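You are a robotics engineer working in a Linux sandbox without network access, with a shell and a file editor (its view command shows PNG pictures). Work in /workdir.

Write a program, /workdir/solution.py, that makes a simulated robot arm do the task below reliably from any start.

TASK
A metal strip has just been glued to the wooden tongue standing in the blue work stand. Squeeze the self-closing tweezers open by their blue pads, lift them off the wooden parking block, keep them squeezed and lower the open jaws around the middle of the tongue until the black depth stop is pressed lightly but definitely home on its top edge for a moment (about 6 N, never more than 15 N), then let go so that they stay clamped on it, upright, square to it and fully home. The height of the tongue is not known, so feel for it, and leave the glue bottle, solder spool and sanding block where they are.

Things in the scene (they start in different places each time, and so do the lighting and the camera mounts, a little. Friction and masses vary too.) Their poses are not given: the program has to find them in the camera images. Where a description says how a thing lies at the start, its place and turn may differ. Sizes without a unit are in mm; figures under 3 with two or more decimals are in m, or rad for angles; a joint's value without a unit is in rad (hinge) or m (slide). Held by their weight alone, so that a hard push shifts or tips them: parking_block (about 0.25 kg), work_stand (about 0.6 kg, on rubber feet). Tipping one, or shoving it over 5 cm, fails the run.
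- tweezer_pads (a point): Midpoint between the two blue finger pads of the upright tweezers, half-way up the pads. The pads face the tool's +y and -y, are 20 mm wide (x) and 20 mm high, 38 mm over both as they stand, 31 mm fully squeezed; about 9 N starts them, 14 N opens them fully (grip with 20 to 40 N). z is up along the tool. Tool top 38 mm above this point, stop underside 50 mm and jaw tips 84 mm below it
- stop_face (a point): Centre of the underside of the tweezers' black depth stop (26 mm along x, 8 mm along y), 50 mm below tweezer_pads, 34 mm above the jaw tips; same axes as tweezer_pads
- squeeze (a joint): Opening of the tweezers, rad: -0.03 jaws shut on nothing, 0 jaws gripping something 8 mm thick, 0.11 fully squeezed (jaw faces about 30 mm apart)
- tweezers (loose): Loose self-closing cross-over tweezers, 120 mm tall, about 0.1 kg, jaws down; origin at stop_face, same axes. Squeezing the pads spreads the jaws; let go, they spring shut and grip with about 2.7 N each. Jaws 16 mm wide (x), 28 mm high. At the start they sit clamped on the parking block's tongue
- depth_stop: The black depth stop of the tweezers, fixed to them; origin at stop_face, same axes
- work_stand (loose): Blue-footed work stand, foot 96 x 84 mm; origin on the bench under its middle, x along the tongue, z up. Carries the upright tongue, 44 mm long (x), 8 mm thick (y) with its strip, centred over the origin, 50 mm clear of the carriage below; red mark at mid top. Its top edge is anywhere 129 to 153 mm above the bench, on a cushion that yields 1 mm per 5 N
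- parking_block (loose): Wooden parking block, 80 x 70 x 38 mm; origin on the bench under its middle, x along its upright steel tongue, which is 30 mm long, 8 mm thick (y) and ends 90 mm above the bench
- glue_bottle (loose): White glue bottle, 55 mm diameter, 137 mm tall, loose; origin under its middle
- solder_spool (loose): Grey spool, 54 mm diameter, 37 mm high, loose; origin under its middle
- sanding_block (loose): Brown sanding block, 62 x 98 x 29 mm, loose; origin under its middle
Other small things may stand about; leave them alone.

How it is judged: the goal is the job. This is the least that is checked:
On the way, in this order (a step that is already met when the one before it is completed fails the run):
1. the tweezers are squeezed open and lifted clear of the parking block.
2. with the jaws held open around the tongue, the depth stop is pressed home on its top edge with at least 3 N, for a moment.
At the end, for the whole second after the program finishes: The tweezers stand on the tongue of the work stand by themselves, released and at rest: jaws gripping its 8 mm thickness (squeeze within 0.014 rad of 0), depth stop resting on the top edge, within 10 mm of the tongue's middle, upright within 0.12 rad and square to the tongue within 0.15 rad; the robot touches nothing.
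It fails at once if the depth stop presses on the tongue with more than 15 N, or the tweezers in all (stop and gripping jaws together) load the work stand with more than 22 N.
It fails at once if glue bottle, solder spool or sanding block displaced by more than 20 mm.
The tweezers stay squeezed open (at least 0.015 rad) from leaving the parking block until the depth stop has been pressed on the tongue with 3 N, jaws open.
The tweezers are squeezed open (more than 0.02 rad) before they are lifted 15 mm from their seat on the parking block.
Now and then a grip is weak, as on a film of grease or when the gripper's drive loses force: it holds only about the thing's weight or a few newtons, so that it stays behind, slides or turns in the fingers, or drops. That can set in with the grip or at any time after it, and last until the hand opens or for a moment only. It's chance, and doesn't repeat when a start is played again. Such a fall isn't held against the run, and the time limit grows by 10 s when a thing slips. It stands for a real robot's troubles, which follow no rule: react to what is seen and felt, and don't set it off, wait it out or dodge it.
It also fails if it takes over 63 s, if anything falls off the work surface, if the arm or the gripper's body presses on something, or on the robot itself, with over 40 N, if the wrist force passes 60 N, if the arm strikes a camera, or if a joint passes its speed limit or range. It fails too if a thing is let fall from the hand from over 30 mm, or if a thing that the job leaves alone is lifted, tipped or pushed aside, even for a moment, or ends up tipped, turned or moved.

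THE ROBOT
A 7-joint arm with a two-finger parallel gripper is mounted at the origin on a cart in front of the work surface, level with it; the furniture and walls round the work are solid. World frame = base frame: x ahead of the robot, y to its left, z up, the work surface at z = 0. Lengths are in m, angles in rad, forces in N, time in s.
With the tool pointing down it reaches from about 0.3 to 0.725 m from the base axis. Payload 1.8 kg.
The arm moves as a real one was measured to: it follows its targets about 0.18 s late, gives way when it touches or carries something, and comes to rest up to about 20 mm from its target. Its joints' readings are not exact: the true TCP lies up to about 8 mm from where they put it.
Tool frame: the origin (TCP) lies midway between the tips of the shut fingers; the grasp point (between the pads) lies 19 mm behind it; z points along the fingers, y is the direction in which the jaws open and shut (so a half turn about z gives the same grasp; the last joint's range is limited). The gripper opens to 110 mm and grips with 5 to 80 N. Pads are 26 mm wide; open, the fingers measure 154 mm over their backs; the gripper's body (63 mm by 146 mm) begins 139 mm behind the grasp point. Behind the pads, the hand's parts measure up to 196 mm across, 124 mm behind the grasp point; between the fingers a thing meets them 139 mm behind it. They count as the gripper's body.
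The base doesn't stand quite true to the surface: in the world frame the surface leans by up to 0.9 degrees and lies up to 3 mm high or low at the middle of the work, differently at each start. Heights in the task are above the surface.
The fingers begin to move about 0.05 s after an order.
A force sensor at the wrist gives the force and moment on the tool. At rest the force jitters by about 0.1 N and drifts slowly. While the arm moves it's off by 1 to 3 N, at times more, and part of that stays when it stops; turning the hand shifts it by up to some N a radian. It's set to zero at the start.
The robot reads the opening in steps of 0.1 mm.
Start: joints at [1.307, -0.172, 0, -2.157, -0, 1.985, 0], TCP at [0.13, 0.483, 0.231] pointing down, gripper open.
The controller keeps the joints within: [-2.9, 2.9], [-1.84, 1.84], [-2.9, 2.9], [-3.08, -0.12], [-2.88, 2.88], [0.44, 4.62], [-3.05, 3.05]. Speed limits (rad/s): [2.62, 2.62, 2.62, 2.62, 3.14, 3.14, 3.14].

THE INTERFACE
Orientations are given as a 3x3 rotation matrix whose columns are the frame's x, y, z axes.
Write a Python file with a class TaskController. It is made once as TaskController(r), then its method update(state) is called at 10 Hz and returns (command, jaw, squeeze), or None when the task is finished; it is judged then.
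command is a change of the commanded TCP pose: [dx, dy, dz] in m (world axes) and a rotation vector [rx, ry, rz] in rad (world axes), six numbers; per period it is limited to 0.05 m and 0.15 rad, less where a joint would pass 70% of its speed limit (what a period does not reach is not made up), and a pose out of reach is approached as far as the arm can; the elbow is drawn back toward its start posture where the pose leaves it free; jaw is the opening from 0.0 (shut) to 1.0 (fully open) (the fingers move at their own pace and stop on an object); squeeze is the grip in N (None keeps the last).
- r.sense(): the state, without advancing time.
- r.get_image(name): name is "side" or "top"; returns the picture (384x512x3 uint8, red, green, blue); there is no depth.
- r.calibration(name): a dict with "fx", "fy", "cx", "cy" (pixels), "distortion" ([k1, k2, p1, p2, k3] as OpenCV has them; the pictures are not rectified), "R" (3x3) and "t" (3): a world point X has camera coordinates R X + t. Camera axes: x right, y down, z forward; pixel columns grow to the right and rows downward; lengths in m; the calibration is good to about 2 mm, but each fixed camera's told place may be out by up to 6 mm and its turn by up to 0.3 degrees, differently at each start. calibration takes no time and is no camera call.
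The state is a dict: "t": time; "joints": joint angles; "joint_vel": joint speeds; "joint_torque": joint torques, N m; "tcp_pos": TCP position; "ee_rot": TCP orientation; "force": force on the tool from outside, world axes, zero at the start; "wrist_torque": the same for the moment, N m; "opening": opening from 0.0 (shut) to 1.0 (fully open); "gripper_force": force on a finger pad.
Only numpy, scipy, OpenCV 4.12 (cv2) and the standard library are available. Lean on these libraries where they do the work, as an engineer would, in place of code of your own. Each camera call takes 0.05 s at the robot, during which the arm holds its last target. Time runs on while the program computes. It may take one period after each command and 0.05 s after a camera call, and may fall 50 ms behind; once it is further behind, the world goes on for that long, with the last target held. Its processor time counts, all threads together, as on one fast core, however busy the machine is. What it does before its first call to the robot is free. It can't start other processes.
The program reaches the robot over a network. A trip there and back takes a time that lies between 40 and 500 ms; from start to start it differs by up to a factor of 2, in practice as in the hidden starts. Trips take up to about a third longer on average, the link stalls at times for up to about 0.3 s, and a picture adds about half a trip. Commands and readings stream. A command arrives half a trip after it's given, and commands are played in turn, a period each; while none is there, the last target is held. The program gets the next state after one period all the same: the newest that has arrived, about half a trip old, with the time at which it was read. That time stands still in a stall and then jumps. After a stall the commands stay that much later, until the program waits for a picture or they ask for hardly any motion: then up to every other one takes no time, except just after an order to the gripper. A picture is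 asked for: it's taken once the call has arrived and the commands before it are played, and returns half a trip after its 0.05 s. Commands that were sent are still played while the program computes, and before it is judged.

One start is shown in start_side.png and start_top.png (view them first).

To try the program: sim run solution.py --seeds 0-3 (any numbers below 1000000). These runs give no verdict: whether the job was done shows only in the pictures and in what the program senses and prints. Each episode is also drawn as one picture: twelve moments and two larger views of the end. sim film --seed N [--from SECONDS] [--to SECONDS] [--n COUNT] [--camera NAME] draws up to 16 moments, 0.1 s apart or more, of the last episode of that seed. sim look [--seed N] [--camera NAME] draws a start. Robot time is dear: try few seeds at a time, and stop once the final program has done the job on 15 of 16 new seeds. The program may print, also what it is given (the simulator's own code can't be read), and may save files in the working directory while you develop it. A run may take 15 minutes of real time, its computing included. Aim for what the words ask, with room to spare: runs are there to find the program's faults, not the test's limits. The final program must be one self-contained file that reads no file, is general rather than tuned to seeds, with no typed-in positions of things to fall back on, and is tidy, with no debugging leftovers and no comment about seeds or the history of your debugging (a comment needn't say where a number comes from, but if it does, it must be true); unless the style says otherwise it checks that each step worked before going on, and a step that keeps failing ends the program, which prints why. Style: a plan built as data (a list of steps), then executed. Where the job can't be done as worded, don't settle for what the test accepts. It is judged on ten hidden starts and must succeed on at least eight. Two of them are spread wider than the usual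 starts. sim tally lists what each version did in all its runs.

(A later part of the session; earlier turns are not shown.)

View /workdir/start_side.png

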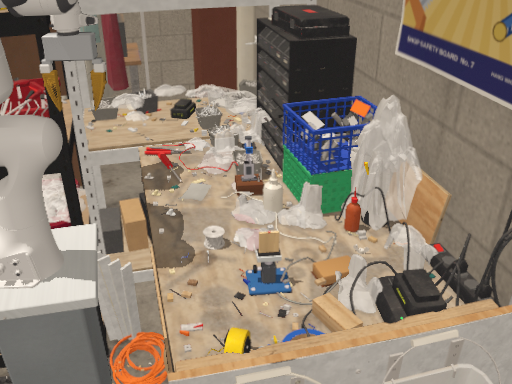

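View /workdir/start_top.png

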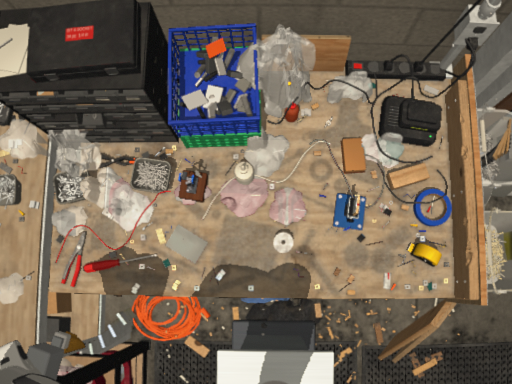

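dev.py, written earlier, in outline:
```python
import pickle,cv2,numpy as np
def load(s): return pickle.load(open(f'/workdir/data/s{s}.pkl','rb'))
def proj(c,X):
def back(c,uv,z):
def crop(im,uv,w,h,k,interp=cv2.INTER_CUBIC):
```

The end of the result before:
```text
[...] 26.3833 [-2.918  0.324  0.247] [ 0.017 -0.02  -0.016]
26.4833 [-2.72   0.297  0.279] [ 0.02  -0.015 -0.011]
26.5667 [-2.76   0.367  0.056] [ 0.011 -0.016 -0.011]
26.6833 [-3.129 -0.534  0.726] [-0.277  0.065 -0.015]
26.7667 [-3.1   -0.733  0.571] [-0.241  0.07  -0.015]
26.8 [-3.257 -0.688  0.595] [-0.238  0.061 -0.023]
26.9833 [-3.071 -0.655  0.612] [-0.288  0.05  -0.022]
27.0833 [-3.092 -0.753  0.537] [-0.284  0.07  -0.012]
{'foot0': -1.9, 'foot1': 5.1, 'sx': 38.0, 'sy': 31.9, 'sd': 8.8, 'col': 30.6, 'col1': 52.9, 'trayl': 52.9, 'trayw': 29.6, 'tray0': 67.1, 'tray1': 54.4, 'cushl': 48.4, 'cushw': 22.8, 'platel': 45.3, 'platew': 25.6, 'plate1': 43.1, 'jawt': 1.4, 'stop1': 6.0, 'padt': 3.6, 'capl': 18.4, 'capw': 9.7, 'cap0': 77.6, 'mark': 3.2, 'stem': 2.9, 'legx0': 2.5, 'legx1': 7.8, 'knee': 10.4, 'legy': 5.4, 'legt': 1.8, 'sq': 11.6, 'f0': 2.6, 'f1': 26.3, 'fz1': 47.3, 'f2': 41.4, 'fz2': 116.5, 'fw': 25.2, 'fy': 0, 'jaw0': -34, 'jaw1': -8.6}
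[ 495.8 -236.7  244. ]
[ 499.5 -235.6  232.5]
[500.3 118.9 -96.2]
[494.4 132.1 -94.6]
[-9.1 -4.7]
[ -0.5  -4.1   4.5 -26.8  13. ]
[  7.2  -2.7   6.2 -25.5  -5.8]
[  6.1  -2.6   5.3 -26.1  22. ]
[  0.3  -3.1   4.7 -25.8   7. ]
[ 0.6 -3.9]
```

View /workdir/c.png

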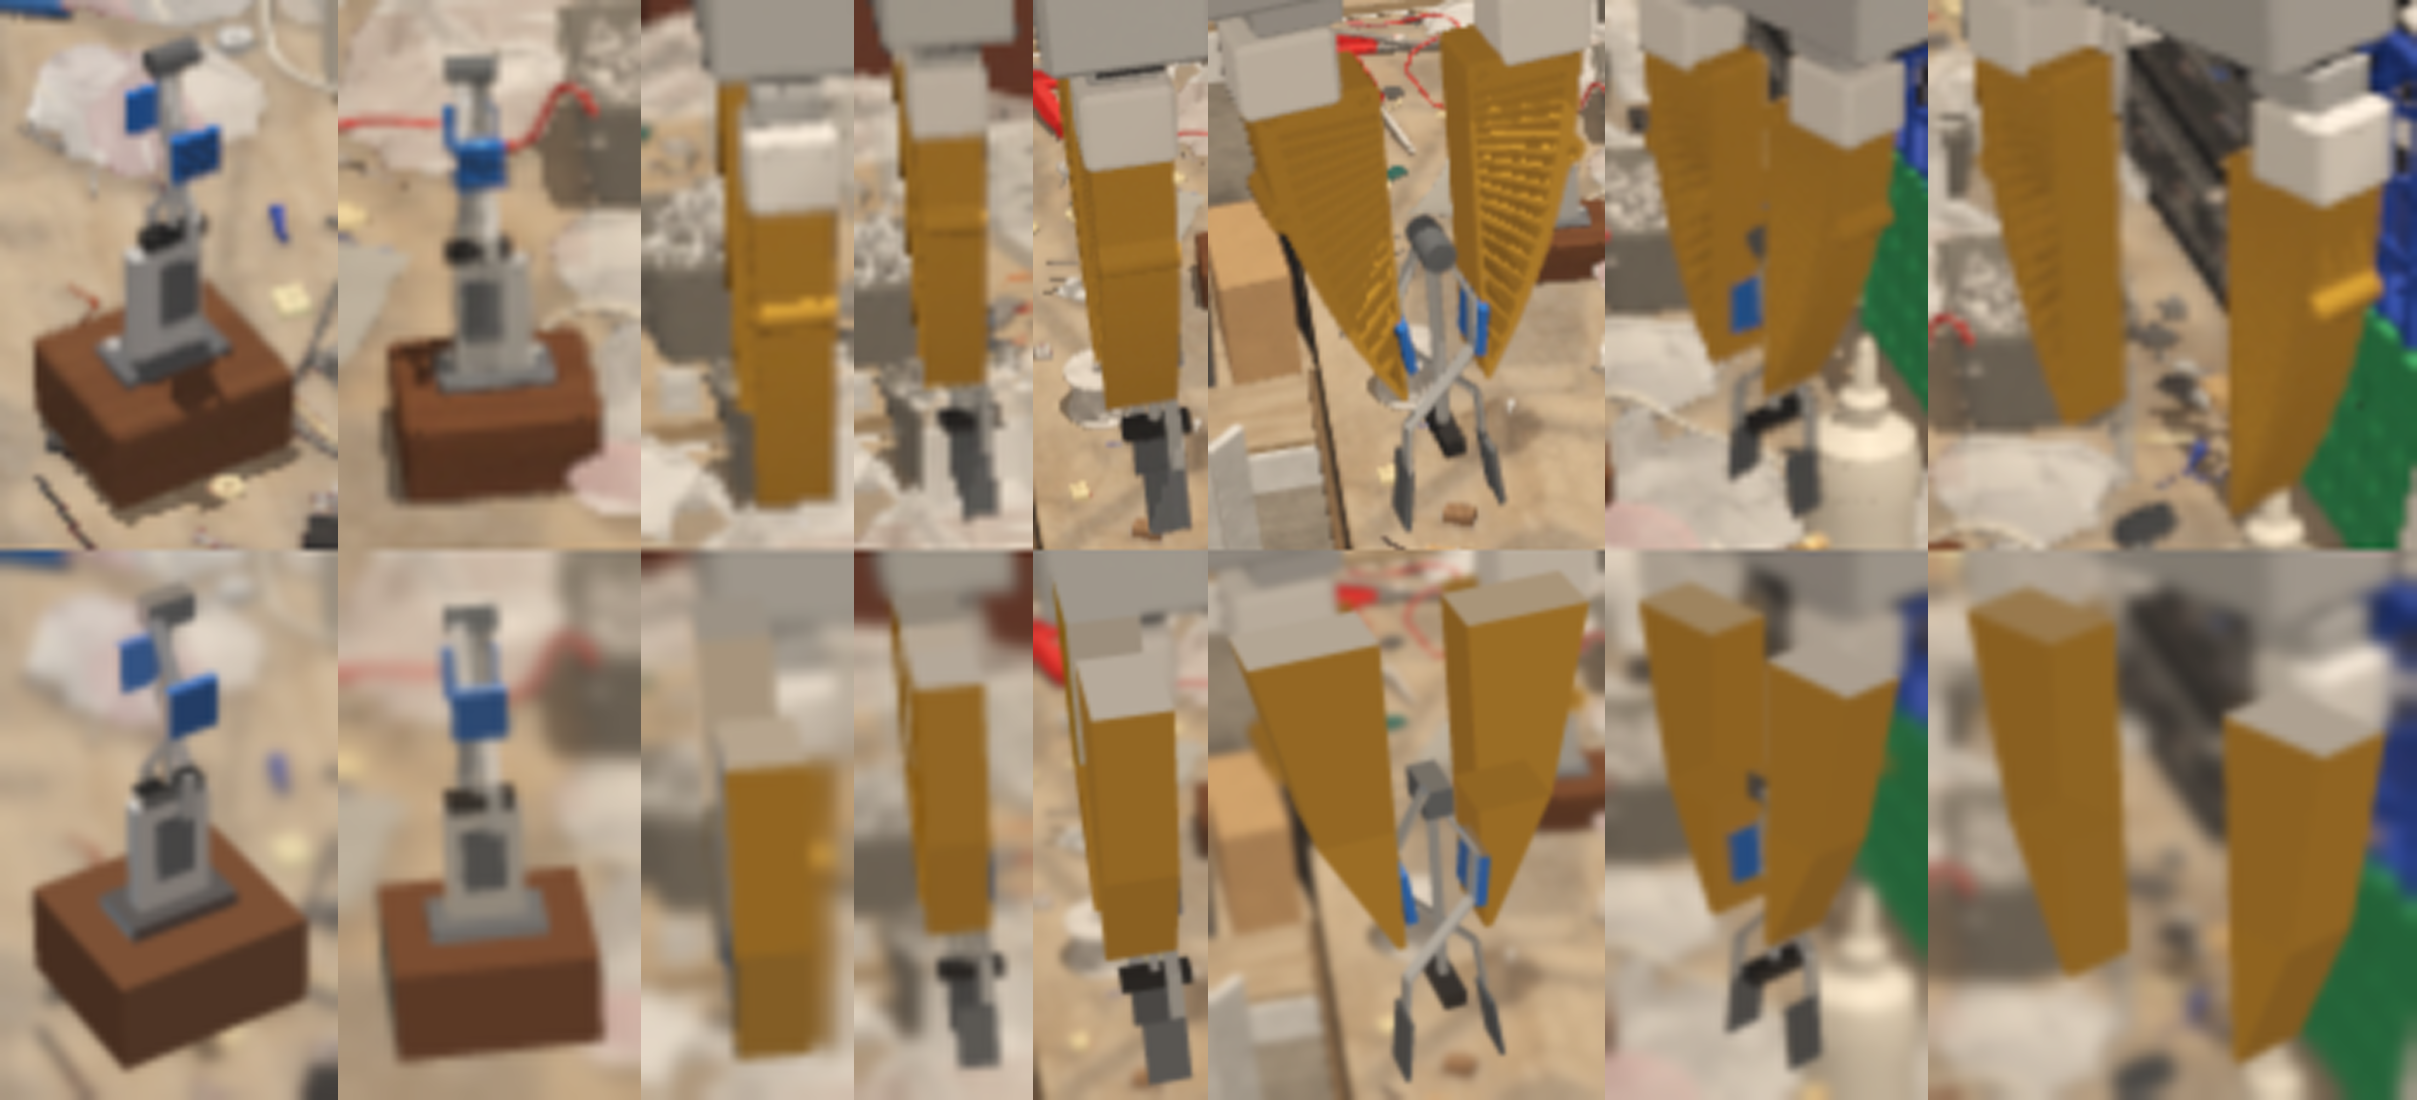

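```bash
cd /workdir; cat > solution.py <<'E'
"""Take the self-closing tweezers off their parking block and clamp them on the work stand.

Block and stand are found by fitting solid models to both cameras' pictures.  Close to them
the side camera compares hand and thing in one picture, which cancels calibration errors
across its line of sight; touch supplies what lies along it.  The job is the list PLAN at the
end of this file; RECOVERIES holds the lists that take its place when a step's check fails.

Frames of things, and of the hand, have z up, x along the tongue and y across it.  The origin
of block and stand is the middle of the tongue's top edge.
"""
from collections import Counter, deque, namedtuple

import cv2
import numpy as np
from scipy.linalg import null_space
from scipy.optimize import least_squares
from scipy.spatial.transform import Rotation

cv2.setNumThreads(1)

MM = 1e-3
X, Y, Z = np.eye(3)
PERIOD = 0.1
TIME_LIMIT, SLIP_BONUS = 63.0, 10.0

FULL_OPENING = 110 * MM
CLEAR_OPENING = 72 * MM        # passes the pads with room for errors
PADS_AT_REST = 38 * MM
SQUEEZED_RANGE = (25 * MM, 32.5 * MM)
GRIP_FORCE = 30.0
TOUCH_FORCE, FEEL_FORCE, PRESS_FORCE = 1.3, 3.0, 6.0
CUSHION_STIFFNESS = 5.0 / MM
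ARM_STIFFNESS = 1.2 / MM

PARKING_HEIGHT = 90 * MM
TONGUE_HEIGHTS = np.arange(129, 154, 4) * MM
GRASP_HEIGHT = 30 * MM         # TCP over the stop face, with the pads at the grasp point
HOVER_HEIGHT = 130 * MM        # TCP over a tongue, clear of tweezers standing on it
TRIAL_LIFT = 18 * MM           # the jaws are still around the tongue
ENTRY_HEIGHT = 46 * MM         # stop face over a tongue, with the jaw tips clear of it
CARRY_HEIGHT = 265 * MM        # TCP over the bench, with the jaw tips above everything in the way
# Height of the stop face over the top edge when the stop, the legs or a jaw tip meet the tongue.
CONTACT_LEVELS = np.array([0, -16, 33]) * MM


def turn(axis, angle):
    return Rotation.from_rotvec(axis * angle).as_matrix()


# ---------------------------------------------------------------- solid models (sizes in mm)

BLUE, PAD_BLUE, BROWN = (60, 120, 190), (35, 90, 190), (120, 68, 42)
TAN, RED, YELLOW = (215, 175, 115), (215, 45, 40), (200, 145, 45)
STEEL, GREY, DARK, BLACK = (185, 182, 180), (105, 102, 100), (75, 75, 75), (28, 27, 26)

# A model is a list of layers from the bottom up, a layer a list of parts.  Within a layer,
# parts hide one another in the order of their `side`, their place across the tongue.
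Part = namedtuple("Part", "corners colour side")


def prism(x0, x1, outline, colour):
    """A four-cornered, anticlockwise (y, z) outline drawn out along x."""
    corners = np.array([(x, y, z) for x in (x0, x1) for y, z in outline]) * MM
    return Part(corners, colour, round(corners[:, 1].mean(), 4))


def box(length, width, z0, z1, colour, x=0.0, y=0.0):
    y0, y1 = y - width / 2, y + width / 2
    return prism(x - length / 2, x + length / 2, [(y0, z0), (y1, z0), (y1, z1), (y0, z1)], colour)


def placed(parts, pos, rot):
    return [Part(p.corners @ rot.T + pos, p.colour, p.side) for p in parts]


def paired(parts):
    """The parts and their twins, half a turn about z."""
    return parts + [Part(p.corners * (-1, -1, 1), p.colour, -p.side) for p in parts]


def tweezers_parts(squeeze):
    bends = [(-7.2, -8), (-7.2, 10.5), (14, 40), (14, 60), (0, 80)]
    arm = [prism(2.5, 7.8, [(y0, z0), (y0 + 2, z0), (y1 + 2, z1), (y1, z1)], STEEL)
           for (y0, z0), (y1, z1) in zip(bends, bends[1:])]
    arm += [box(16, 1.5, -34, -8, DARK, y=-4.8), box(20, 3.5, 40, 60, PAD_BLUE, y=17.25)]
    pivot, swing = Z * 82 * MM, turn(X, -squeeze)
    spine = [box(26, 8, 0, 6, BLACK), box(3, 3, 6, 78, STEEL), box(18.5, 10, 78, 88, GREY)]
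    return spine + paired(placed(arm, pivot - swing @ pivot, swing))


def finger_parts(opening):
    y = opening / MM / 2
    return paired([prism(-12.6, 12.6, [(y, 0), (y + 2.6, 0), (y + 26, 47), (y, 47)], YELLOW),
                   prism(-12.6, 12.6, [(y, 47), (y + 26, 47), (y + 41, 117), (y, 117)], YELLOW)])


def stand_model(height):
    bench = -height / MM
    return [[box(96, 84, bench + 2, bench + 9, BLUE)],
            paired([box(9, 9, bench + 9, bench + 10, STEEL, 38, y) for y in (-32, 32)]),
            [box(30.5, 30.5, bench + 9, bench + 57, DARK)],
            [box(15, 15, bench + 57, -67, GREY)],
            [box(53, 29.5, -67, -54.5, STEEL)],
            [box(48.5, 23, -54.5, -50, BLACK)],
            [box(44, 8, -50, 0, TAN), box(3.2, 8, 0, 0.3, RED)]]


CLAMPED_TWEEZERS, SQUEEZED_TWEEZERS = tweezers_parts(0.0), tweezers_parts(0.115)
CARRIAGE_MODEL = stand_model(TONGUE_HEIGHTS[0])[-3:]
BLOCK_MODEL = [[box(80, 70, -90, -52, BROWN)], [box(45, 25.5, -52, -47, GREY)],
               [box(30, 8, -47, 0, STEEL)]]


def topped(model, parts):
    return model[:-1] + [model[-1] + parts]


# ---------------------------------------------------------------- fitting models to pictures

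FACES = np.array([[3, 2, 1, 0], [4, 5, 6, 7], [0, 1, 5, 4], [1, 2, 6, 5], [2, 3, 7, 6], [3, 0, 4, 7]])
FACE_AXIS = np.array([0, 0, 2, 1, 2, 1])
AXIS_SHADE = np.array([0.7, 0.7, 1.0])
OVERSAMPLING = 4
OUTLIER_LEVEL = 18.0           # colour difference beyond which a pixel loses weight

Scene = namedtuple("Scene", "pos rot model")


def soften(image):
    return cv2.GaussianBlur(image, (0, 0), 0.6)


def contrasts(rgb):
    """Brightness and two colour differences, weighted toward colour."""
    return cv2.transform(rgb, np.array([[0.15, 0.15, 0.15], [1, -1, 0], [0, 1, -1]]))


def yellowness(rgb):
    return np.clip((rgb[..., :2].min(2) - rgb[..., 2]) / (rgb.sum(2) + 30), 0.08, 0.22)


class View:
    """One picture with its camera."""

    def __init__(self, calibration, image):
        c = calibration
        self.rot, self.shift = np.asarray(c["R"], float), np.asarray(c["t"], float)
        self.matrix = np.array([[c["fx"], 0, c["cx"]], [0, c["fy"], c["cy"]], [0, 0, 1]])
        self.distortion = np.asarray(c["distortion"], float)
        self.eye = -self.rot.T @ self.shift
        self.image = cv2.GaussianBlur(image.astype(np.float32), (0, 0), 0.5)

    def project(self, points):
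        local = np.reshape(points, (-1, 3)) @ self.rot.T + self.shift
        return cv2.projectPoints(local, np.zeros(3), np.zeros(3), self.matrix, self.distortion)[0][:, 0]

    def on_plane(self, pixel, point, normal):
        """Where the pixel's ray meets the plane through `point`."""
        flat = cv2.undistortPoints(np.array([[pixel]], float), self.matrix, self.distortion)
        ray = self.rot.T @ np.append(flat, 1)
        return self.eye + ray * ((point - self.eye) @ normal) / (ray @ normal)

    def across(self, point):
        """Two unit vectors, as columns, square to the line of sight to `point`."""
        return null_space([point - self.eye])

    def peaks(self, score, blur, height, count):
        """The strongest peaks of a score picture, as points at `height` within the arm's reach."""
        score = cv2.GaussianBlur(score, (0, 0), blur)
        v, u = np.nonzero((score == cv2.dilate(score, np.ones((15, 15)))) & (score > 0))
        points = (self.on_plane((u[i], v[i]), Z * height, Z) for i in np.argsort(-score[v, u]))
        return [p for p in points if p[0] > 0.3 and np.hypot(p[0], p[1]) < 0.75][:count]

    def faces(self, scene):
        """Pixel outlines and labels of the faces turned to the camera, the farthest first."""
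        parts = sum(scene.model, [])
        corners = np.array([p.corners for p in parts])
        layer = np.repeat(np.arange(len(scene.model)), [len(layer) for layer in scene.model])
        eye_side = (self.eye - scene.pos) @ scene.rot[:, 1]
        order = np.lexsort((corners[..., 2].mean(1), [-abs(p.side - eye_side) for p in parts], layer))
        quads = self.project(corners[order] @ scene.rot.T + scene.pos).reshape(-1, 8, 2)[:, FACES]
        a, b = quads[:, :, 2] - quads[:, :, 0], quads[:, :, 3] - quads[:, :, 1]
        facing = a[..., 0] * b[..., 1] < a[..., 1] * b[..., 0]
        return quads[facing], (1 + 3 * order[:, None] + FACE_AXIS)[facing]

    def window(self, scene, margin):
        """First and one-past-last pixel of a box around the scene."""
        quads, size = self.faces(scene)[0], np.array(self.image.shape[1::-1])
        low = np.clip(np.floor(quads.min((0, 1))) - margin, 0, size - 2).astype(int)
        return low, np.clip(np.ceil(quads.max((0, 1))) + margin, low + 2, size).astype(int)

    def cut(self, window):
        (u0, v0), (u1, v1) = window
        return self.image[v0:v1, u0:u1]

    def labels(self, scene, window):
        """Oversampled picture of face labels; 0 is the background."""
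        (quads, numbers), (low, high) = self.faces(scene), window
        labels = np.zeros((high - low)[::-1] * OVERSAMPLING, np.uint8)
        quads = np.rint(((quads - low + 0.5) * OVERSAMPLING - 0.5) * 16).astype(np.int32)
        for quad, number in zip(quads, numbers.tolist()):
            cv2.fillConvexPoly(labels, quad, number, cv2.LINE_8, 4)
        return labels

    def search(self, scene, reach, feature=contrasts):
        """Slide the scene by up to `reach` pixels; returns the best correlation and position."""
        window, wide = self.window(scene, 2), self.window(scene, 2 + reach)
        labels, area = self.labels(scene, window), self.cut(wide)
        template = paint(labels, nominal_colours(scene), np.median(area[::3, ::3], axis=(0, 1)))
        mask = cv2.dilate((labels[::OVERSAMPLING, ::OVERSAMPLING] > 0).astype(np.uint8), np.ones((5, 5)))
        scores = cv2.matchTemplate(feature(area), feature(template), cv2.TM_CCOEFF_NORMED, mask=mask)
        _, score, _, at = cv2.minMaxLoc(np.nan_to_num(scores, nan=-1, posinf=-1, neginf=-1))
        pixel = self.project(scene.pos)[0] + at + wide[0] - window[0]
        return score, self.on_plane(pixel, scene.pos, scene.pos - self.eye)

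    def fit(self, scene_of, start, steps, rounds=3):
        """Refine the parameters of scene_of(x); `steps` move it by about half a pixel each."""
        x, steps = np.array(start, float), np.array(steps, float)
        window = self.window(scene_of(x), 5)
        picture = self.cut(window)

        def errors(change):
            labels = self.labels(scene_of(x + change * steps), window)
            return (paint(labels, colours, background) - picture).ravel().astype(float)

        def slopes(change):
            return np.column_stack([(errors(change + d) - errors(change - d)) / 2 for d in np.eye(len(x))])

        for _ in range(rounds):
            scene = scene_of(x)
            colours, background = appearance(picture, self.labels(scene, window), nominal_colours(scene))
            jacobian = slopes(np.zeros(len(x)))
            change = least_squares(errors, np.zeros(len(x)), lambda _: jacobian.copy(), loss="soft_l1",
                                   f_scale=OUTLIER_LEVEL, max_nfev=4).x
            x = x + change * steps
            if np.abs(change).max() < 0.25:
                break
        return x


def nominal_colours(scene):
    colours = np.array([p.colour for p in sum(scene.model, [])])
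    return (colours[:, None] * AXIS_SHADE[:, None]).reshape(-1, 3)


def paint(labels, colours, background):
    table = np.zeros((len(colours) + 1, 4), np.float32)
    table[1:, :3], table[0, 3] = colours, 1
    scale = 1 / OVERSAMPLING
    drawn = soften(cv2.resize(table.take(labels, 0), None, fx=scale, fy=scale, interpolation=cv2.INTER_AREA))
    return drawn[..., :3] + drawn[..., 3:] * background


def appearance(picture, labels, nominal):
    """Face colours that best explain the picture, and its background continued behind them."""
    rows, columns = picture.shape[:2]
    count = len(nominal) + 1
    v, u = np.indices(labels.shape, sparse=True)
    bins = (v // OVERSAMPLING * columns + u // OVERSAMPLING) * count + labels
    share = np.bincount(bins.ravel(), minlength=rows * columns * count).astype(np.float32)
    share = soften(share.reshape(rows, columns, count) / OVERSAMPLING ** 2)
    outside = (share[..., 0] > 0.97).astype(np.float32)
    background = cv2.GaussianBlur(picture * outside[..., None], (0, 0), 1.2) + 1e-4 * picture.mean((0, 1))
    background /= cv2.GaussianBlur(outside, (0, 0), 1.2)[..., None] + 1e-4
    inside = outside == 0
    mix, seen = share[inside][:, 1:], (picture - share[..., :1] * background)[inside]
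    weighted = mix
    for _ in range(2):
        colours = np.linalg.solve(weighted.T @ mix + 0.5 * np.eye(count - 1), weighted.T @ seen + 0.5 * nominal)
        weighted = mix / (1 + ((mix @ colours - seen) ** 2).mean(1, keepdims=True) / OUTLIER_LEVEL ** 2)
    return colours, background


# ---------------------------------------------------------------- faults

class Fault(Exception):
    """A step's check failed.  Only the kinds listed in RECOVERIES are recovered from."""


class Unseen(Fault):
    """The pictures don't show what they should."""


class Slipped(Fault):
    """The grip is too weak for the tweezers."""


class OffCentre(Fault):
    """The stop came down too far from the middle of the tongue."""


class Misplaced(Fault):
    """The released tweezers don't stand as they should."""


# ---------------------------------------------------------------- finding block and stand

class Seat:
    """A tongue the tweezers can stand on."""

    def __init__(self, name, model, rot, pos, seen):
        self.name, self.model, self.rot = name, model, rot
        self.pos = pos         # in the arm's own readings
        self.seen = seen       # as the side camera has it


def find_seat(name, top, side, candidates, model_of, heights, close_model):
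    """Choose the candidate both cameras agree on, then fit its place, turn and height."""
    usual = np.median(heights)
    model, found = model_of(usual), []
    for candidate in candidates:
        point = np.append(candidate[:2], usual)
        (top_score, pos), yaw = max(((top.search(Scene(point, turn(Z, a), model), 7), a)
                                     for a in np.arange(-7, 9) * np.pi / 16), key=lambda m: m[0][0])
        pos = top.on_plane(top.project(pos)[0], point, Z)
        found.append((top_score + side.search(Scene(pos, turn(Z, yaw), model), 9)[0], yaw, pos))
    score, yaw, pos = max(found, key=lambda f: f[0], default=(0, 0, None))
    if score < 0.7:
        raise Unseen(f"no {name} in the pictures")

    (_, seen), height = max(((side.search(Scene(np.append(pos[:2], h), turn(Z, yaw), model_of(h)), 9), h)
                             for h in heights), key=lambda m: m[0][0])
    across = side.across(seen)
    fitted = side.fit(lambda x: Scene(seen + across @ x[:2], turn(Z, x[2]), model_of(x[3])),
                      [0, 0, yaw, height], [MM, MM, 0.03, MM], rounds=4)
    height = np.clip(fitted[3], heights[0], heights[-1])
    model = model_of(height)
    x, y, yaw = top.fit(lambda x: Scene(np.append(x[:2], height), turn(Z, x[2]), model),
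                        [pos[0], pos[1], yaw], [MM, MM, 0.03], rounds=5)
    print(f"{name} at ({x:.3f}, {y:.3f}), {height / MM:.0f} mm high, turned {yaw:.2f} rad, match {score / 2:.2f}")
    return Seat(name, close_model, turn(Z, yaw), np.array([x, y, height]), seen + across @ fitted[:2])


def find_block(top, side):
    red, green, blue = np.moveaxis(top.image / (top.image.sum(2, keepdims=True) + 30), 2, 0)
    brown = np.clip(red - green - 0.08, 0, 0.1) * (red < 2.5 * green) * (green > blue)
    parked = topped(BLOCK_MODEL, CLAMPED_TWEEZERS)
    return find_seat("block", top, side, top.peaks(brown, 8, 38 * MM, 5),
                     lambda _: parked, [PARKING_HEIGHT], BLOCK_MODEL)


def find_stand(top, side):
    """The foot may lie under a rag, so red marks are candidates as well as blue patches."""
    red, green, blue = np.moveaxis(top.image / (top.image.sum(2, keepdims=True) + 30), 2, 0)
    foot = np.clip(blue - red - 0.03, 0, 0.1) * (green > red)
    redness = top.image[..., 0] - top.image[..., 1]
    mark = cv2.morphologyEx(redness, cv2.MORPH_TOPHAT, np.ones((5, 5)))
    candidates = top.peaks(foot, 9, 9 * MM, 2) + top.peaks(mark, 0.7, np.median(TONGUE_HEIGHTS), 5)
    return find_seat("stand", top, side, candidates, stand_model, TONGUE_HEIGHTS, CARRIAGE_MODEL)


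class Positions:
    """Kalman filter over the two seats' positions, whose errors are largely shared."""

    def __init__(self, seats):
        shared, own = np.array([5, 5, 4]) * MM, np.array([3.5, 2, 3.5]) * MM
        self.seats = seats
        self.covariance = np.kron(np.ones((2, 2)), np.diag(shared ** 2)) + np.kron(np.eye(2), np.diag(own ** 2))

    def observe(self, seat, direction, point, sigma):
        """Along `direction`, the seat has been measured to lie at `point`."""
        row = np.concatenate([direction * (s is seat) for s in self.seats])
        gain = self.covariance @ row / (row @ self.covariance @ row + sigma ** 2)
        changes = gain * (direction @ (point - seat.pos))
        self.covariance -= np.outer(gain, row @ self.covariance)
        for s, change in zip(self.seats, changes.reshape(2, 3)):
            s.pos = s.pos + change

    def loosen(self, seat, sigma):
        """Trust earlier measurements less: the seat may have been nudged, the arm has moved."""
        self.covariance += np.diag(np.repeat([sigma ** 2 * (s is seat) for s in self.seats], 3))


# ---------------------------------------------------------------- moving the arm

Pose = namedtuple("Pose", "pos rot")
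SIDEWAYS = np.array([1, 1, 0, 1, 1, 1])
UPWARD = 1 - SIDEWAYS
# Share of each of the latest commands, newest first, that doesn't show in the readings yet.
NOT_YET_SEEN = np.array([1, 1, 0.85, 0.6, 0.35, 0.15, 0.05])


def difference(goal, start):
    return np.append(goal.pos - start.pos, Rotation.from_matrix(goal.rot @ start.rot.T).as_rotvec())


class Arm:
    """The arm's readings, and motions as generators of one command per period."""

    def __init__(self, state):
        self.states = deque([state], maxlen=4)
        self.sent = deque([np.zeros(6)] * len(NOT_YET_SEEN), maxlen=len(NOT_YET_SEEN))
        self.fresh = True
        self.jaw = FULL_OPENING

    def read(self, state):
        self.fresh = state["t"] > self.time
        if self.fresh:
            self.states.append(state)

    def note(self, command):
        if self.fresh or command.any():
            self.sent.appendleft(command)

    @property
    def time(self):
        return self.states[-1]["t"]

    @property
    def hand(self):
        return Pose(np.asarray(self.states[-1]["tcp_pos"]), self.states[-1]["ee_rot"] @ np.diag([1, -1, -1]))

    @property
    def opening(self):
        return self.states[-1]["opening"] * FULL_OPENING

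    @property
    def pending(self):
        return NOT_YET_SEEN @ np.array(self.sent)

    def reading(self, key, count=1):
        return np.mean([state[key] for state in list(self.states)[-count:]], axis=0)

    def remaining(self, goal):
        """What is left of the way to the goal once the commands under way have taken effect."""
        return difference(goal, self.hand) - self.pending

    def trim(self, goal):
        """A small command against the error left by joint friction."""
        limit = np.repeat([2 * MM, 0.01], 3)
        return np.clip(0.35 * self.remaining(goal), -limit, limit) * self.fresh

    def wait(self, seconds):
        for _ in range(round(seconds / PERIOD)):
            yield np.zeros(6)

    def wait_for(self, condition, seconds):
        for command in self.wait(seconds):
            if condition():
                return True
            yield command
        return condition()

    def glide(self, change, seconds, path=None):
        """Move by `change`, starting and ending gently; `path` is a pose to stay above."""
        share = (1 - np.cos(np.linspace(0, np.pi, round(seconds / PERIOD) + 1))) / 2
        rest = self.reading("force")
        for part in np.diff(share):
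            if np.linalg.norm(self.reading("force") - rest) > 15:
                raise Fault("the hand ran into something")
            yield change * part + (self.trim(path) * SIDEWAYS if path else 0)

    def travel(self, goal, speed):
        change = self.remaining(goal)
        seconds = 0.6 + max(np.linalg.norm(change[:3]) / speed, np.linalg.norm(change[3:]) / 0.9)
        yield from self.glide(change, seconds)

    def move_vertically(self, goal, speed):
        change = self.remaining(goal) * UPWARD
        yield from self.glide(change, 0.5 + abs(change[2]) / speed, goal)

    def settle(self, goal, tolerance, seconds):
        """Trim until within `tolerance` (x, y, z in the goal's frame), then come to rest."""
        for _ in range(round(seconds / PERIOD)):
            error = self.remaining(goal)
            if np.all(np.abs(error[:3] @ goal.rot) < tolerance) and np.abs(error[3:]).max() < 0.025:
                break
            yield self.trim(goal)
        yield from self.rest()
        if np.linalg.norm(goal.pos - self.hand.pos) > 15 * MM:
            raise Fault("the hand doesn't reach its goal")

    def rest(self):
        def still():
            moved = self.states[-1]["tcp_pos"] - self.states[-2]["tcp_pos"]
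            return self.fresh and np.linalg.norm(moved) < 0.3 * MM and np.linalg.norm(self.pending[:3]) < 0.3 * MM

        yield from self.wait_for(still, 1.5)


# ---------------------------------------------------------------- the steps

class Job:
    """The steps of the plan.  Each is a generator of commands and raises a Fault if it fails."""

    def __init__(self, robot, arm):
        self.robot, self.arm = robot, arm
        self.block = self.stand = self.positions = None
        self.seat = None           # the seat the hand is working at
        self.holding = False
        # Stop face's x and z and the tweezers' pitch: in the hand if held, otherwise on the seat.
        self.tweezers = np.zeros(3)
        self.free_force = 0.0      # vertical force reading with the tweezers hanging free
        self.touch_height = 0.0    # TCP height at which they last met the tongue
        self.touchdowns = 0

    # -- where things are

    @property
    def tweezers_offset(self):
        return np.array([self.tweezers[0], 0, self.tweezers[1]])

    @property
    def stop(self):
        """Where the stop face of the held tweezers is."""
        return self.arm.hand.pos + self.arm.hand.rot @ self.tweezers_offset

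    @property
    def push(self):
        return self.arm.reading("force")[2] - self.free_force

    def hand_over_tweezers(self, height):
        pads = self.tweezers_offset + X * 50 * MM * np.sin(self.tweezers[2])
        return Pose(self.seat.pos + self.seat.rot @ pads + Z * height, self.seat.rot)

    def stop_over_tongue(self, height):
        """The hand's pose that holds the tweezers upright, their stop `height` over the tongue."""
        rot = self.seat.rot @ turn(Y, -self.tweezers[2] if abs(self.tweezers[2]) > 0.04 else 0)
        return Pose(self.seat.pos + Z * height - rot @ self.tweezers_offset, rot)

    def view(self, name):
        view = View(self.robot.calibration(name), self.robot.get_image(name))
        self.arm.read(self.robot.sense())
        self.arm.sent.extendleft([np.zeros(6)] * 3)
        return view

    def look(self):
        """Measure fingers, tweezers and seat in one side picture; returns how the tweezers moved."""
        view, seat, hand = self.view("side"), self.seat, self.arm.hand
        fingers = finger_parts(self.arm.opening)
        score, hand_seen = view.search(Scene(hand.pos + seat.seen - seat.pos, hand.rot, [fingers]), 12, yellowness)
        if score < 0.5:
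            raise Unseen("the fingers aren't in the side picture")
        across, tilt = view.across(seat.seen), seat.rot.T @ hand.rot

        def scene_of(x):
            origin = seat.seen + across @ x[:2]
            tcp = (hand_seen + across @ x[2:4] - origin) @ seat.rot
            offset, pitch = np.array([x[4], 0, x[5]]), turn(Y, x[6])
            if self.holding:
                parts = placed(fingers + placed(SQUEEZED_TWEEZERS, offset, pitch), tcp, tilt)
            else:
                parts = placed(fingers, tcp, tilt) + placed(CLAMPED_TWEEZERS, offset, pitch)
            return Scene(origin, seat.rot, topped(seat.model, parts))

        x = view.fit(scene_of, np.append(np.zeros(4), self.tweezers), [MM] * 6 + [0.03], rounds=4)
        seat.seen = seat.seen + across @ x[:2]
        measured = seat.seen - (hand_seen + across @ x[2:4] - hand.pos)
        self.positions.loosen(seat, 1 * MM)
        for direction in across.T:
            self.positions.observe(seat, direction, measured, 0.4 * MM)
        moved, self.tweezers = x[4:] - self.tweezers, x[4:]
        return moved

    def check_grip(self):
        if self.arm.opening < SQUEEZED_RANGE[0]:
            self.holding = False
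            raise Slipped("the tweezers have left the fingers")
        if self.arm.opening > SQUEEZED_RANGE[1]:
            raise Slipped("the fingers don't hold the tweezers open")

    def gripping(self, motion):
        for command in motion:
            self.check_grip()
            yield command

    # -- picking up

    def survey(self):
        top, side = self.view("top"), self.view("side")
        self.block, self.stand = find_block(top, side), find_stand(top, side)
        self.positions = Positions([self.block, self.stand])
        self.seat = self.block
        yield from self.arm.wait(PERIOD)

    def approach(self):
        self.arm.jaw = CLEAR_OPENING
        goal = self.hand_over_tweezers(HOVER_HEIGHT + 10 * MM)
        yield from self.arm.travel(goal, 0.28)
        yield from self.arm.settle(goal, 8 * MM, 1.5)

    def aim_hand(self):
        self.look()
        yield from self.arm.wait(PERIOD)

    def lower_hand(self):
        goal = self.hand_over_tweezers(GRASP_HEIGHT)
        yield from self.arm.move_vertically(goal, 0.08)
        yield from self.arm.settle(goal, np.array([3, 2, 2.5]) * MM, 1.5)

    def centre_hand(self):
        """Close slowly; the opening at which a finger first meets a pad tells the offset."""
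        arm = self.arm
        yield from arm.wait(0.2)
        rest, before = arm.reading("wrist_torque", 3), arm.opening
        for command in arm.wait(4.5):
            moment = (arm.reading("wrist_torque") - rest) @ arm.hand.rot[:, 0]
            if abs(moment) > 0.08 or arm.opening < PADS_AT_REST:
                break
            before = arm.opening
            arm.jaw = max(arm.jaw - 1.4 * MM * arm.fresh, PADS_AT_REST - 1 * MM)
            yield command
        else:
            raise Fault("the fingers don't close")
        touch = min((before + arm.opening) / 2, arm.opening + 2 * MM)
        offset = np.sign(moment) * max(touch - PADS_AT_REST, 0) / 2
        print(f"pads felt {offset / MM:+.1f} mm from the middle of the hand")
        sideways = self.seat.rot[:, 1]
        pads = arm.hand.pos + arm.hand.rot @ (Y * offset + Z * 19 * MM)
        self.positions.observe(self.seat, sideways, pads, 0.5 * MM)
        if abs(offset) > 1.2 * MM:
            arm.jaw = touch + 3 * MM
            yield from arm.settle(self.hand_over_tweezers(GRASP_HEIGHT), np.array([4, 0.8, 4]) * MM, 1.5)

    def squeeze(self):
        arm = self.arm
        while arm.jaw > SQUEEZED_RANGE[0]:
            arm.jaw -= 3 * MM
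            yield from arm.wait(PERIOD)
        arm.jaw = 0.0
        yield from arm.wait_for(lambda: arm.reading("gripper_force") > 0.8 * GRIP_FORCE, 1.5)
        self.check_grip()
        x, _, z = (self.seat.pos + self.seat.rot @ self.tweezers_offset - arm.hand.pos) @ arm.hand.rot
        self.tweezers, self.holding = np.array([x, z, self.tweezers[2]]), True

    def lift(self):
        goal = Pose(self.arm.hand.pos + Z * TRIAL_LIFT, self.arm.hand.rot)
        yield from self.gripping(self.arm.move_vertically(Pose(goal.pos + Z * 6 * MM, goal.rot), 0.05))
        yield from self.gripping(self.arm.rest())
        moved = self.look()
        if moved[1] < -4 * MM or abs(self.tweezers[2]) > 0.2:
            raise Slipped("the tweezers didn't come up with the hand")

    # -- carrying

    def carry(self):
        arm = self.arm
        yield from self.gripping(arm.move_vertically(Pose(np.append(arm.hand.pos[:2], CARRY_HEIGHT), arm.hand.rot), 0.1))
        self.seat = self.stand
        goal = self.stop_over_tongue(ENTRY_HEIGHT)
        yield from self.gripping(arm.travel(Pose(np.append(goal.pos[:2], CARRY_HEIGHT), goal.rot), 0.22))
        yield from self.gripping(arm.wait(0.3))
        yield from self.gripping(arm.move_vertically(self.stop_over_tongue(ENTRY_HEIGHT + 10 * MM), 0.07))
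        yield from self.gripping(arm.rest())

    def aim_tweezers(self):
        self.look()
        goal = self.stop_over_tongue(ENTRY_HEIGHT)
        yield from self.gripping(self.arm.move_vertically(goal, 0.04))
        yield from self.gripping(self.arm.settle(goal, np.array([4, 1.5, 6]) * MM, 1.5))

    # -- putting on

    def descend(self, margin):
        """Go down until the tweezers meet something, slowly from `margin` over the tongue."""
        arm, goal = self.arm, self.stop_over_tongue(0)
        forces = deque([arm.reading("force", 2)[2]] * 10, maxlen=10)
        while True:
            self.check_grip()
            self.free_force = np.median(list(forces)[:7])
            if self.push > TOUCH_FORCE:
                self.touch_height = arm.hand.pos[2]
                return
            if arm.hand.pos[2] < goal.pos[2] - 25 * MM:
                raise Fault("the tongue isn't where it was seen")
            forces.append(arm.reading("force")[2])
            step = np.clip(0.3 * (-arm.remaining(goal)[2] - margin), 0.6 * MM, 1.6 * MM)
            yield (arm.trim(goal) * SIDEWAYS - step * UPWARD) * arm.fresh

    def bear_down(self, force, tolerance, seconds):
        """Bring the push to `force` and keep it there for `seconds`."""
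        arm, held = self.arm, 0.0
        for _ in range(50):
            self.check_grip()
            if self.touch_height - arm.hand.pos[2] > 3 * MM + self.push / CUSHION_STIFFNESS:
                raise Slipped(f"the tweezers slide in the fingers at {self.push:.1f} N")
            held = held + PERIOD * arm.fresh if abs(self.push - force) < tolerance else 0.0
            if held >= seconds:
                return
            shortfall = (force - self.push) / ARM_STIFFNESS + arm.pending[2]
            yield -np.clip(0.35 * shortfall, -2 * MM, 0.7 * MM) * UPWARD * arm.fresh
        raise Fault(f"the push doesn't settle at {force:.0f} N")

    def feel_tongue(self):
        """Touch down; with the height thus known, the side picture shows the offset across."""
        yield from self.descend(0 if self.touchdowns else 5 * MM)
        self.touchdowns += 1
        yield from self.bear_down(FEEL_FORCE, 1.5, 0.3)
        self.look()
        level = CONTACT_LEVELS[np.abs(self.stop[2] - self.seat.pos[2] - CONTACT_LEVELS).argmin()]
        self.positions.observe(self.seat, Z, self.stop - Z * level, 0.3 * MM)
        along, across, _ = (self.stop - self.seat.pos) @ self.seat.rot
        pitch = self.tweezers[2] + (self.seat.rot.T @ self.arm.hand.rot)[0, 2]
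        report = f"{along / MM:+.1f} mm along and {across / MM:+.1f} mm across the tongue, pitch {pitch:+.2f} rad"
        leeway = 1.0 if self.touchdowns < 3 else 1.6
        if level or np.any(np.abs([along, across, pitch]) > leeway * np.array([4.5 * MM, 2.2 * MM, 0.06])):
            raise OffCentre("touched down " + report)
        print("touched down", report)

    def back_off(self):
        """Rise until the stop is free (the jaws too, after a wide miss) and shift over the middle."""
        arm = self.arm
        wide = abs((self.stop - self.seat.pos) @ self.seat.rot[:, 1]) > 7 * MM
        goal = self.stop_over_tongue(ENTRY_HEIGHT if wide else 4 * MM)
        for _ in range(60):
            self.check_grip()
            if arm.remaining(goal)[2] < 0 and arm.hand.pos[2] > self.touch_height + 1 * MM:
                break
            yield 2.5 * MM * UPWARD * arm.fresh
        goal = Pose(np.append(goal.pos[:2], arm.hand.pos[2] + arm.pending[2]), goal.rot)
        yield from self.gripping(arm.settle(goal, np.array([8, 1.2, 8]) * MM, 1.2))

    def press(self):
        yield from self.bear_down(PRESS_FORCE, 0.8, 0.6)
        print(f"pressed home with {self.push:.1f} N")

    def set_down(self):
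        """Put the stop back on the tongue the jaws are still around."""
        if self.holding and self.stop[2] > self.seat.pos[2] + 2 * MM:
            goal, free = self.stop_over_tongue(0), self.arm.reading("force", 2)[2]
            for _ in range(40):
                if self.arm.remaining(goal)[2] > 0 or self.arm.reading("force")[2] - free > TOUCH_FORCE:
                    break
                yield (self.arm.trim(goal) * SIDEWAYS - 1.2 * MM * UPWARD) * self.arm.fresh
            yield from self.arm.rest()

    def let_go(self):
        arm = self.arm
        if self.holding:
            along = (self.stop - self.seat.pos) @ self.seat.rot[:, 0]
            self.tweezers, self.holding = np.array([along, 0, 0]), False
        arm.jaw = arm.opening
        while arm.jaw < PADS_AT_REST + 3 * MM:
            arm.jaw += 1.5 * MM
            yield from arm.wait(PERIOD)
        arm.jaw = CLEAR_OPENING
        if not (yield from arm.wait_for(lambda: arm.opening > CLEAR_OPENING - 10 * MM, 2.0)):
            raise Fault("the fingers don't open")

    def withdraw(self):
        yield from self.arm.move_vertically(self.hand_over_tweezers(HOVER_HEIGHT + 10 * MM), 0.12)
        yield from self.arm.rest()

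    def inspect(self):
        self.look()
        along, gap, pitch = self.tweezers
        report = f"{along / MM:+.1f} mm from the middle, stop {gap / MM:+.1f} mm over the edge, pitch {pitch:+.2f} rad"
        if abs(along) > 8 * MM or abs(gap) > 2.5 * MM or abs(pitch) > 0.09:
            raise Misplaced("the tweezers stand " + report)
        print("the tweezers stand", report)
        yield from self.arm.wait(PERIOD)


# ---------------------------------------------------------------- the plan

PICK = [Job.aim_hand, Job.lower_hand, Job.centre_hand, Job.squeeze, Job.lift]
CARRY = [Job.carry, Job.aim_tweezers]
RELEASE = [Job.let_go, Job.withdraw]
PLACE = [Job.feel_tongue, Job.press, *RELEASE, Job.inspect]
PLAN = [Job.survey, Job.approach, *PICK, *CARRY, *PLACE]

# (fault, seat the hand is at) -> the rest of the job from there.  Unseen repeats its step.
RECOVERIES = {
    (Slipped, "block"): [Job.set_down, *RELEASE, *PICK, *CARRY, *PLACE],
    (Slipped, "stand"): [Job.set_down, *RELEASE, *PICK, *PLACE],
    (OffCentre, "stand"): [Job.back_off, *PLACE],
    (Misplaced, "stand"): [*PICK, *PLACE],
}
MAX_FAILURES = 4               # of any one step


class TaskController:
    def __init__(self, r):
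        self.arm = Arm(r.sense())
        self.job = Job(r, self.arm)
        self.commands = self.execute(PLAN)

    def update(self, state):
        self.arm.read(state)
        command = next(self.commands, None)
        if command is None:
            return None
        self.arm.note(command)
        return command, self.arm.jaw / FULL_OPENING, GRIP_FORCE

    def execute(self, plan):
        steps, failures = deque(plan), Counter()
        while steps:
            step = steps[0]
            try:
                yield from step(self.job)
                steps.popleft()
            except Fault as fault:
                print(f"{self.arm.time:.1f} s, {step.__name__}: {fault}")
                failures[step] += 1
                recovery = steps if isinstance(fault, Unseen) else RECOVERIES.get((type(fault), self.job.seat.name))
                if recovery is None or failures[step] >= MAX_FAILURES:
                    print(f"giving up: {step.__name__} failed {failures[step]} time(s), {fault}")
                    return
                steps = deque(recovery)
        print(f"done after {self.arm.time:.1f} s")
E
cat > t3.py <<'E'
from dev import *
from solution import *
import time,sys,glob,io,contextlib
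for s in range(24):
    d=load(s);t0=time.process_time();top,side=View(*d['top']),View(*d['side'])
    o=io.StringIO()
    with contextlib.redirect_stdout(o): b,st=find_block(top,side),find_stand(top,side)
    r=rough(s)
    print(s,o.getvalue().replace('\n',' | '),((b.pos-r[1])[:2]*1e3).round(),((st.pos-r[0])[:2]*1e3).round(),((b.seen-b.pos-st.seen+st.pos)*1e3).round(1),'%.2f'%(time.process_time()-t0))
E
OMP_NUM_THREADS=1 python3 t3.py
```

```text
0 block at (0.500, -0.235), 90 mm high, turned 0.23 rad, match 0.83 | stand at (0.511, 0.119), 130 mm high, turned -0.46 rad, match 0.65 |  [-1.  1.] [-1. -0.] [-2.9  1.8 -2.9] 1.59
1 block at (0.494, 0.132), 90 mm high, turned -0.08 rad, match 0.83 | stand at (0.541, -0.151), 147 mm high, turned 0.45 rad, match 0.86 |  [-0.  1.] [-0.  4.] [-1.2  0.4  2.2] 1.57
2 block at (0.438, -0.069), 90 mm high, turned -0.44 rad, match 0.86 | stand at (0.556, 0.198), 146 mm high, turned -0.59 rad, match 0.62 |  [2. 0.] [-1. -2.] [-4.8 -1.1 -3. ] 1.48
3 block at (0.426, 0.055), 90 mm high, turned -0.33 rad, match 0.82 | stand at (0.410, -0.132), 142 mm high, turned 0.08 rad, match 0.86 |  [-1. -1.] [ 0. -1.] [-1.1 -0.2 -0.9] 1.25
4 block at (0.533, -0.083), 90 mm high, turned -0.34 rad, match 0.82 | stand at (0.475, 0.286), 148 mm high, turned -0.42 rad, match 0.88 |  [1. 3.] [1. 0.] [ 3.1 -1.5 -0.5] 1.15
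5 block at (0.570, 0.083), 90 mm high, turned -0.44 rad, match 0.67 | stand at (0.437, -0.259), 151 mm high, turned -0.22 rad, match 0.86 |  [-0.  4.] [-2. -1.] [2.5 1.9 5. ] 1.17
6 block at (0.497, -0.192), 90 mm high, turned -0.17 rad, match 0.87 | stand at (0.488, 0.175), 151 mm high, turned -0.13 rad, match 0.85 |  [2. 0.] [2. 0.] [-3.5  1.9 -0.6] 1.09
7 block at (0.507, 0.151), 90 mm high, turned 0.33 rad, match 0.82 | stand at (0.448, -0.269), 138 mm high, turned -0.27 rad, match 0.86 |  [2. 1.] [ 1. -3.] [0.6 2.4 3.8] 1.30
8 block at (0.439, -0.232), 90 mm high, turned -0.12 rad, match 0.86 | stand at (0.447, 0.207), 134 mm high, turned 0.28 rad, match 0.84 |  [1. 1.] [-0.  1.] [1.  0.8 1.8] 1.18
9 block at (0.505, 0.191), 90 mm high, turned 0.41 rad, match 0.83 | stand at (0.592, -0.218), 149 mm high, turned 0.27 rad, match 0.83 |  [3. 4.] [3. 0.] [-2.8 -0.7  0.6] 1.13
10 block at (0.415, -0.265), 90 mm high, turned 0.35 rad, match 0.83 | stand at (0.541, 0.114), 137 mm high, turned 0.93 rad, match 0.37 |  [1. 0.] [-14.  12.] [-9.1  5.1 -3. ] 1.15
11 block at (0.448, -0.199), 90 mm high, turned -0.37 rad, match 0.85 | stand at (0.536, 0.167), 129 mm high, turned -0.61 rad, match 0.52 |  [1. 3.] [-7.  3.] [-9.2  3.6 -5.1] 1.21
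12 block at (0.579, 0.132), 90 mm high, turned -0.38 rad, match 0.70 | stand at (0.461, -0.239), 135 mm high, turned -0.33 rad, match 0.86 |  [-0.  1.] [1. 2.] [-0.6 -1.7 -0.2] 1.34
13 block at (0.544, 0.103), 90 mm high, turned -0.49 rad, match 0.74 | stand at (0.418, -0.245), 140 mm high, turned -0.24 rad, match 0.83 |  [-0.  0.] [-1. -0.] [ 4.2 -4.6  3.7] 1.19
14 block at (0.583, 0.096), 90 mm high, turned 0.21 rad, match 0.70 | stand at (0.563, -0.243), 146 mm high, turned 0.37 rad, match 0.82 |  [-2.  1.] [-0. -1.] [ 1.7  0.2 -2.7] 1.25
15 block at (0.441, -0.163), 90 mm high, turned -0.16 rad, match 0.74 | stand at (0.450, 0.174), 151 mm high, turned -0.45 rad, match 0.88 |  [-2. -1.] [2. 0.] [ 3.5 -3.2 -1.4] 1.52
16 block at (0.553, 0.212), 90 mm high, turned 0.35 rad, match 0.76 | stand at (0.419, -0.109), 146 mm high, turned -0.15 rad, match 0.91 |  [3. 1.] [1. 3.] [ 1.5 -1.6 -2. ] 1.34
17 block at (0.426, -0.069), 90 mm high, turned 0.10 rad, match 0.75 | stand at (0.457, 0.193), 153 mm high, turned -0.13 rad, match 0.83 |  [2. 1.] [2. 3.] [-1.3 -1.5 -1.8] 1.13
18 block at (0.574, 0.161), 90 mm high, turned 0.08 rad, match 0.68 | stand at (0.464, -0.194), 150 mm high, turned -0.42 rad, match 0.87 |  [-1.  1.] [-0. -1.] [ 0.3 -0.2  5.1] 1.31
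19 block at (0.502, 0.128), 90 mm high, turned 0.04 rad, match 0.83 | stand at (0.558, -0.150), 143 mm high, turned -0.44 rad, match 0.89 |  [2. 0.] [-1. -1.] [0.4 2.1 2.4] 1.27
20 block at (0.500, 0.218), 90 mm high, turned 0.52 rad, match 0.78 | stand at (0.425, -0.213), 129 mm high, turned 0.01 rad, match 0.82 |  [-1.  2.] [2. 1.] [-0.7 -5.5 -4.1] 1.13
21 block at (0.580, -0.211), 90 mm high, turned -0.38 rad, match 0.78 | stand at (0.526, 0.208), 133 mm high, turned -0.41 rad, match 0.85 |  [-1. -0.] [5. 2.] [3.1 1.5 1.4] 1.36
22 block at (0.504, 0.133), 90 mm high, turned 0.35 rad, match 0.80 | stand at (0.540, -0.057), 136 mm high, turned 0.14 rad, match 0.68 |  [2. 2.] [2. 4.] [ 0.7  0.4 -0.9] 1.23
23 block at (0.592, -0.049), 90 mm high, turned -0.27 rad, match 0.76 | stand at (0.601, 0.187), 138 mm high, turned -0.38 rad, match 0.57 |  [-3.  1.] [ 2. 11.] [ 2.3  0.7 -0.3] 1.17
```

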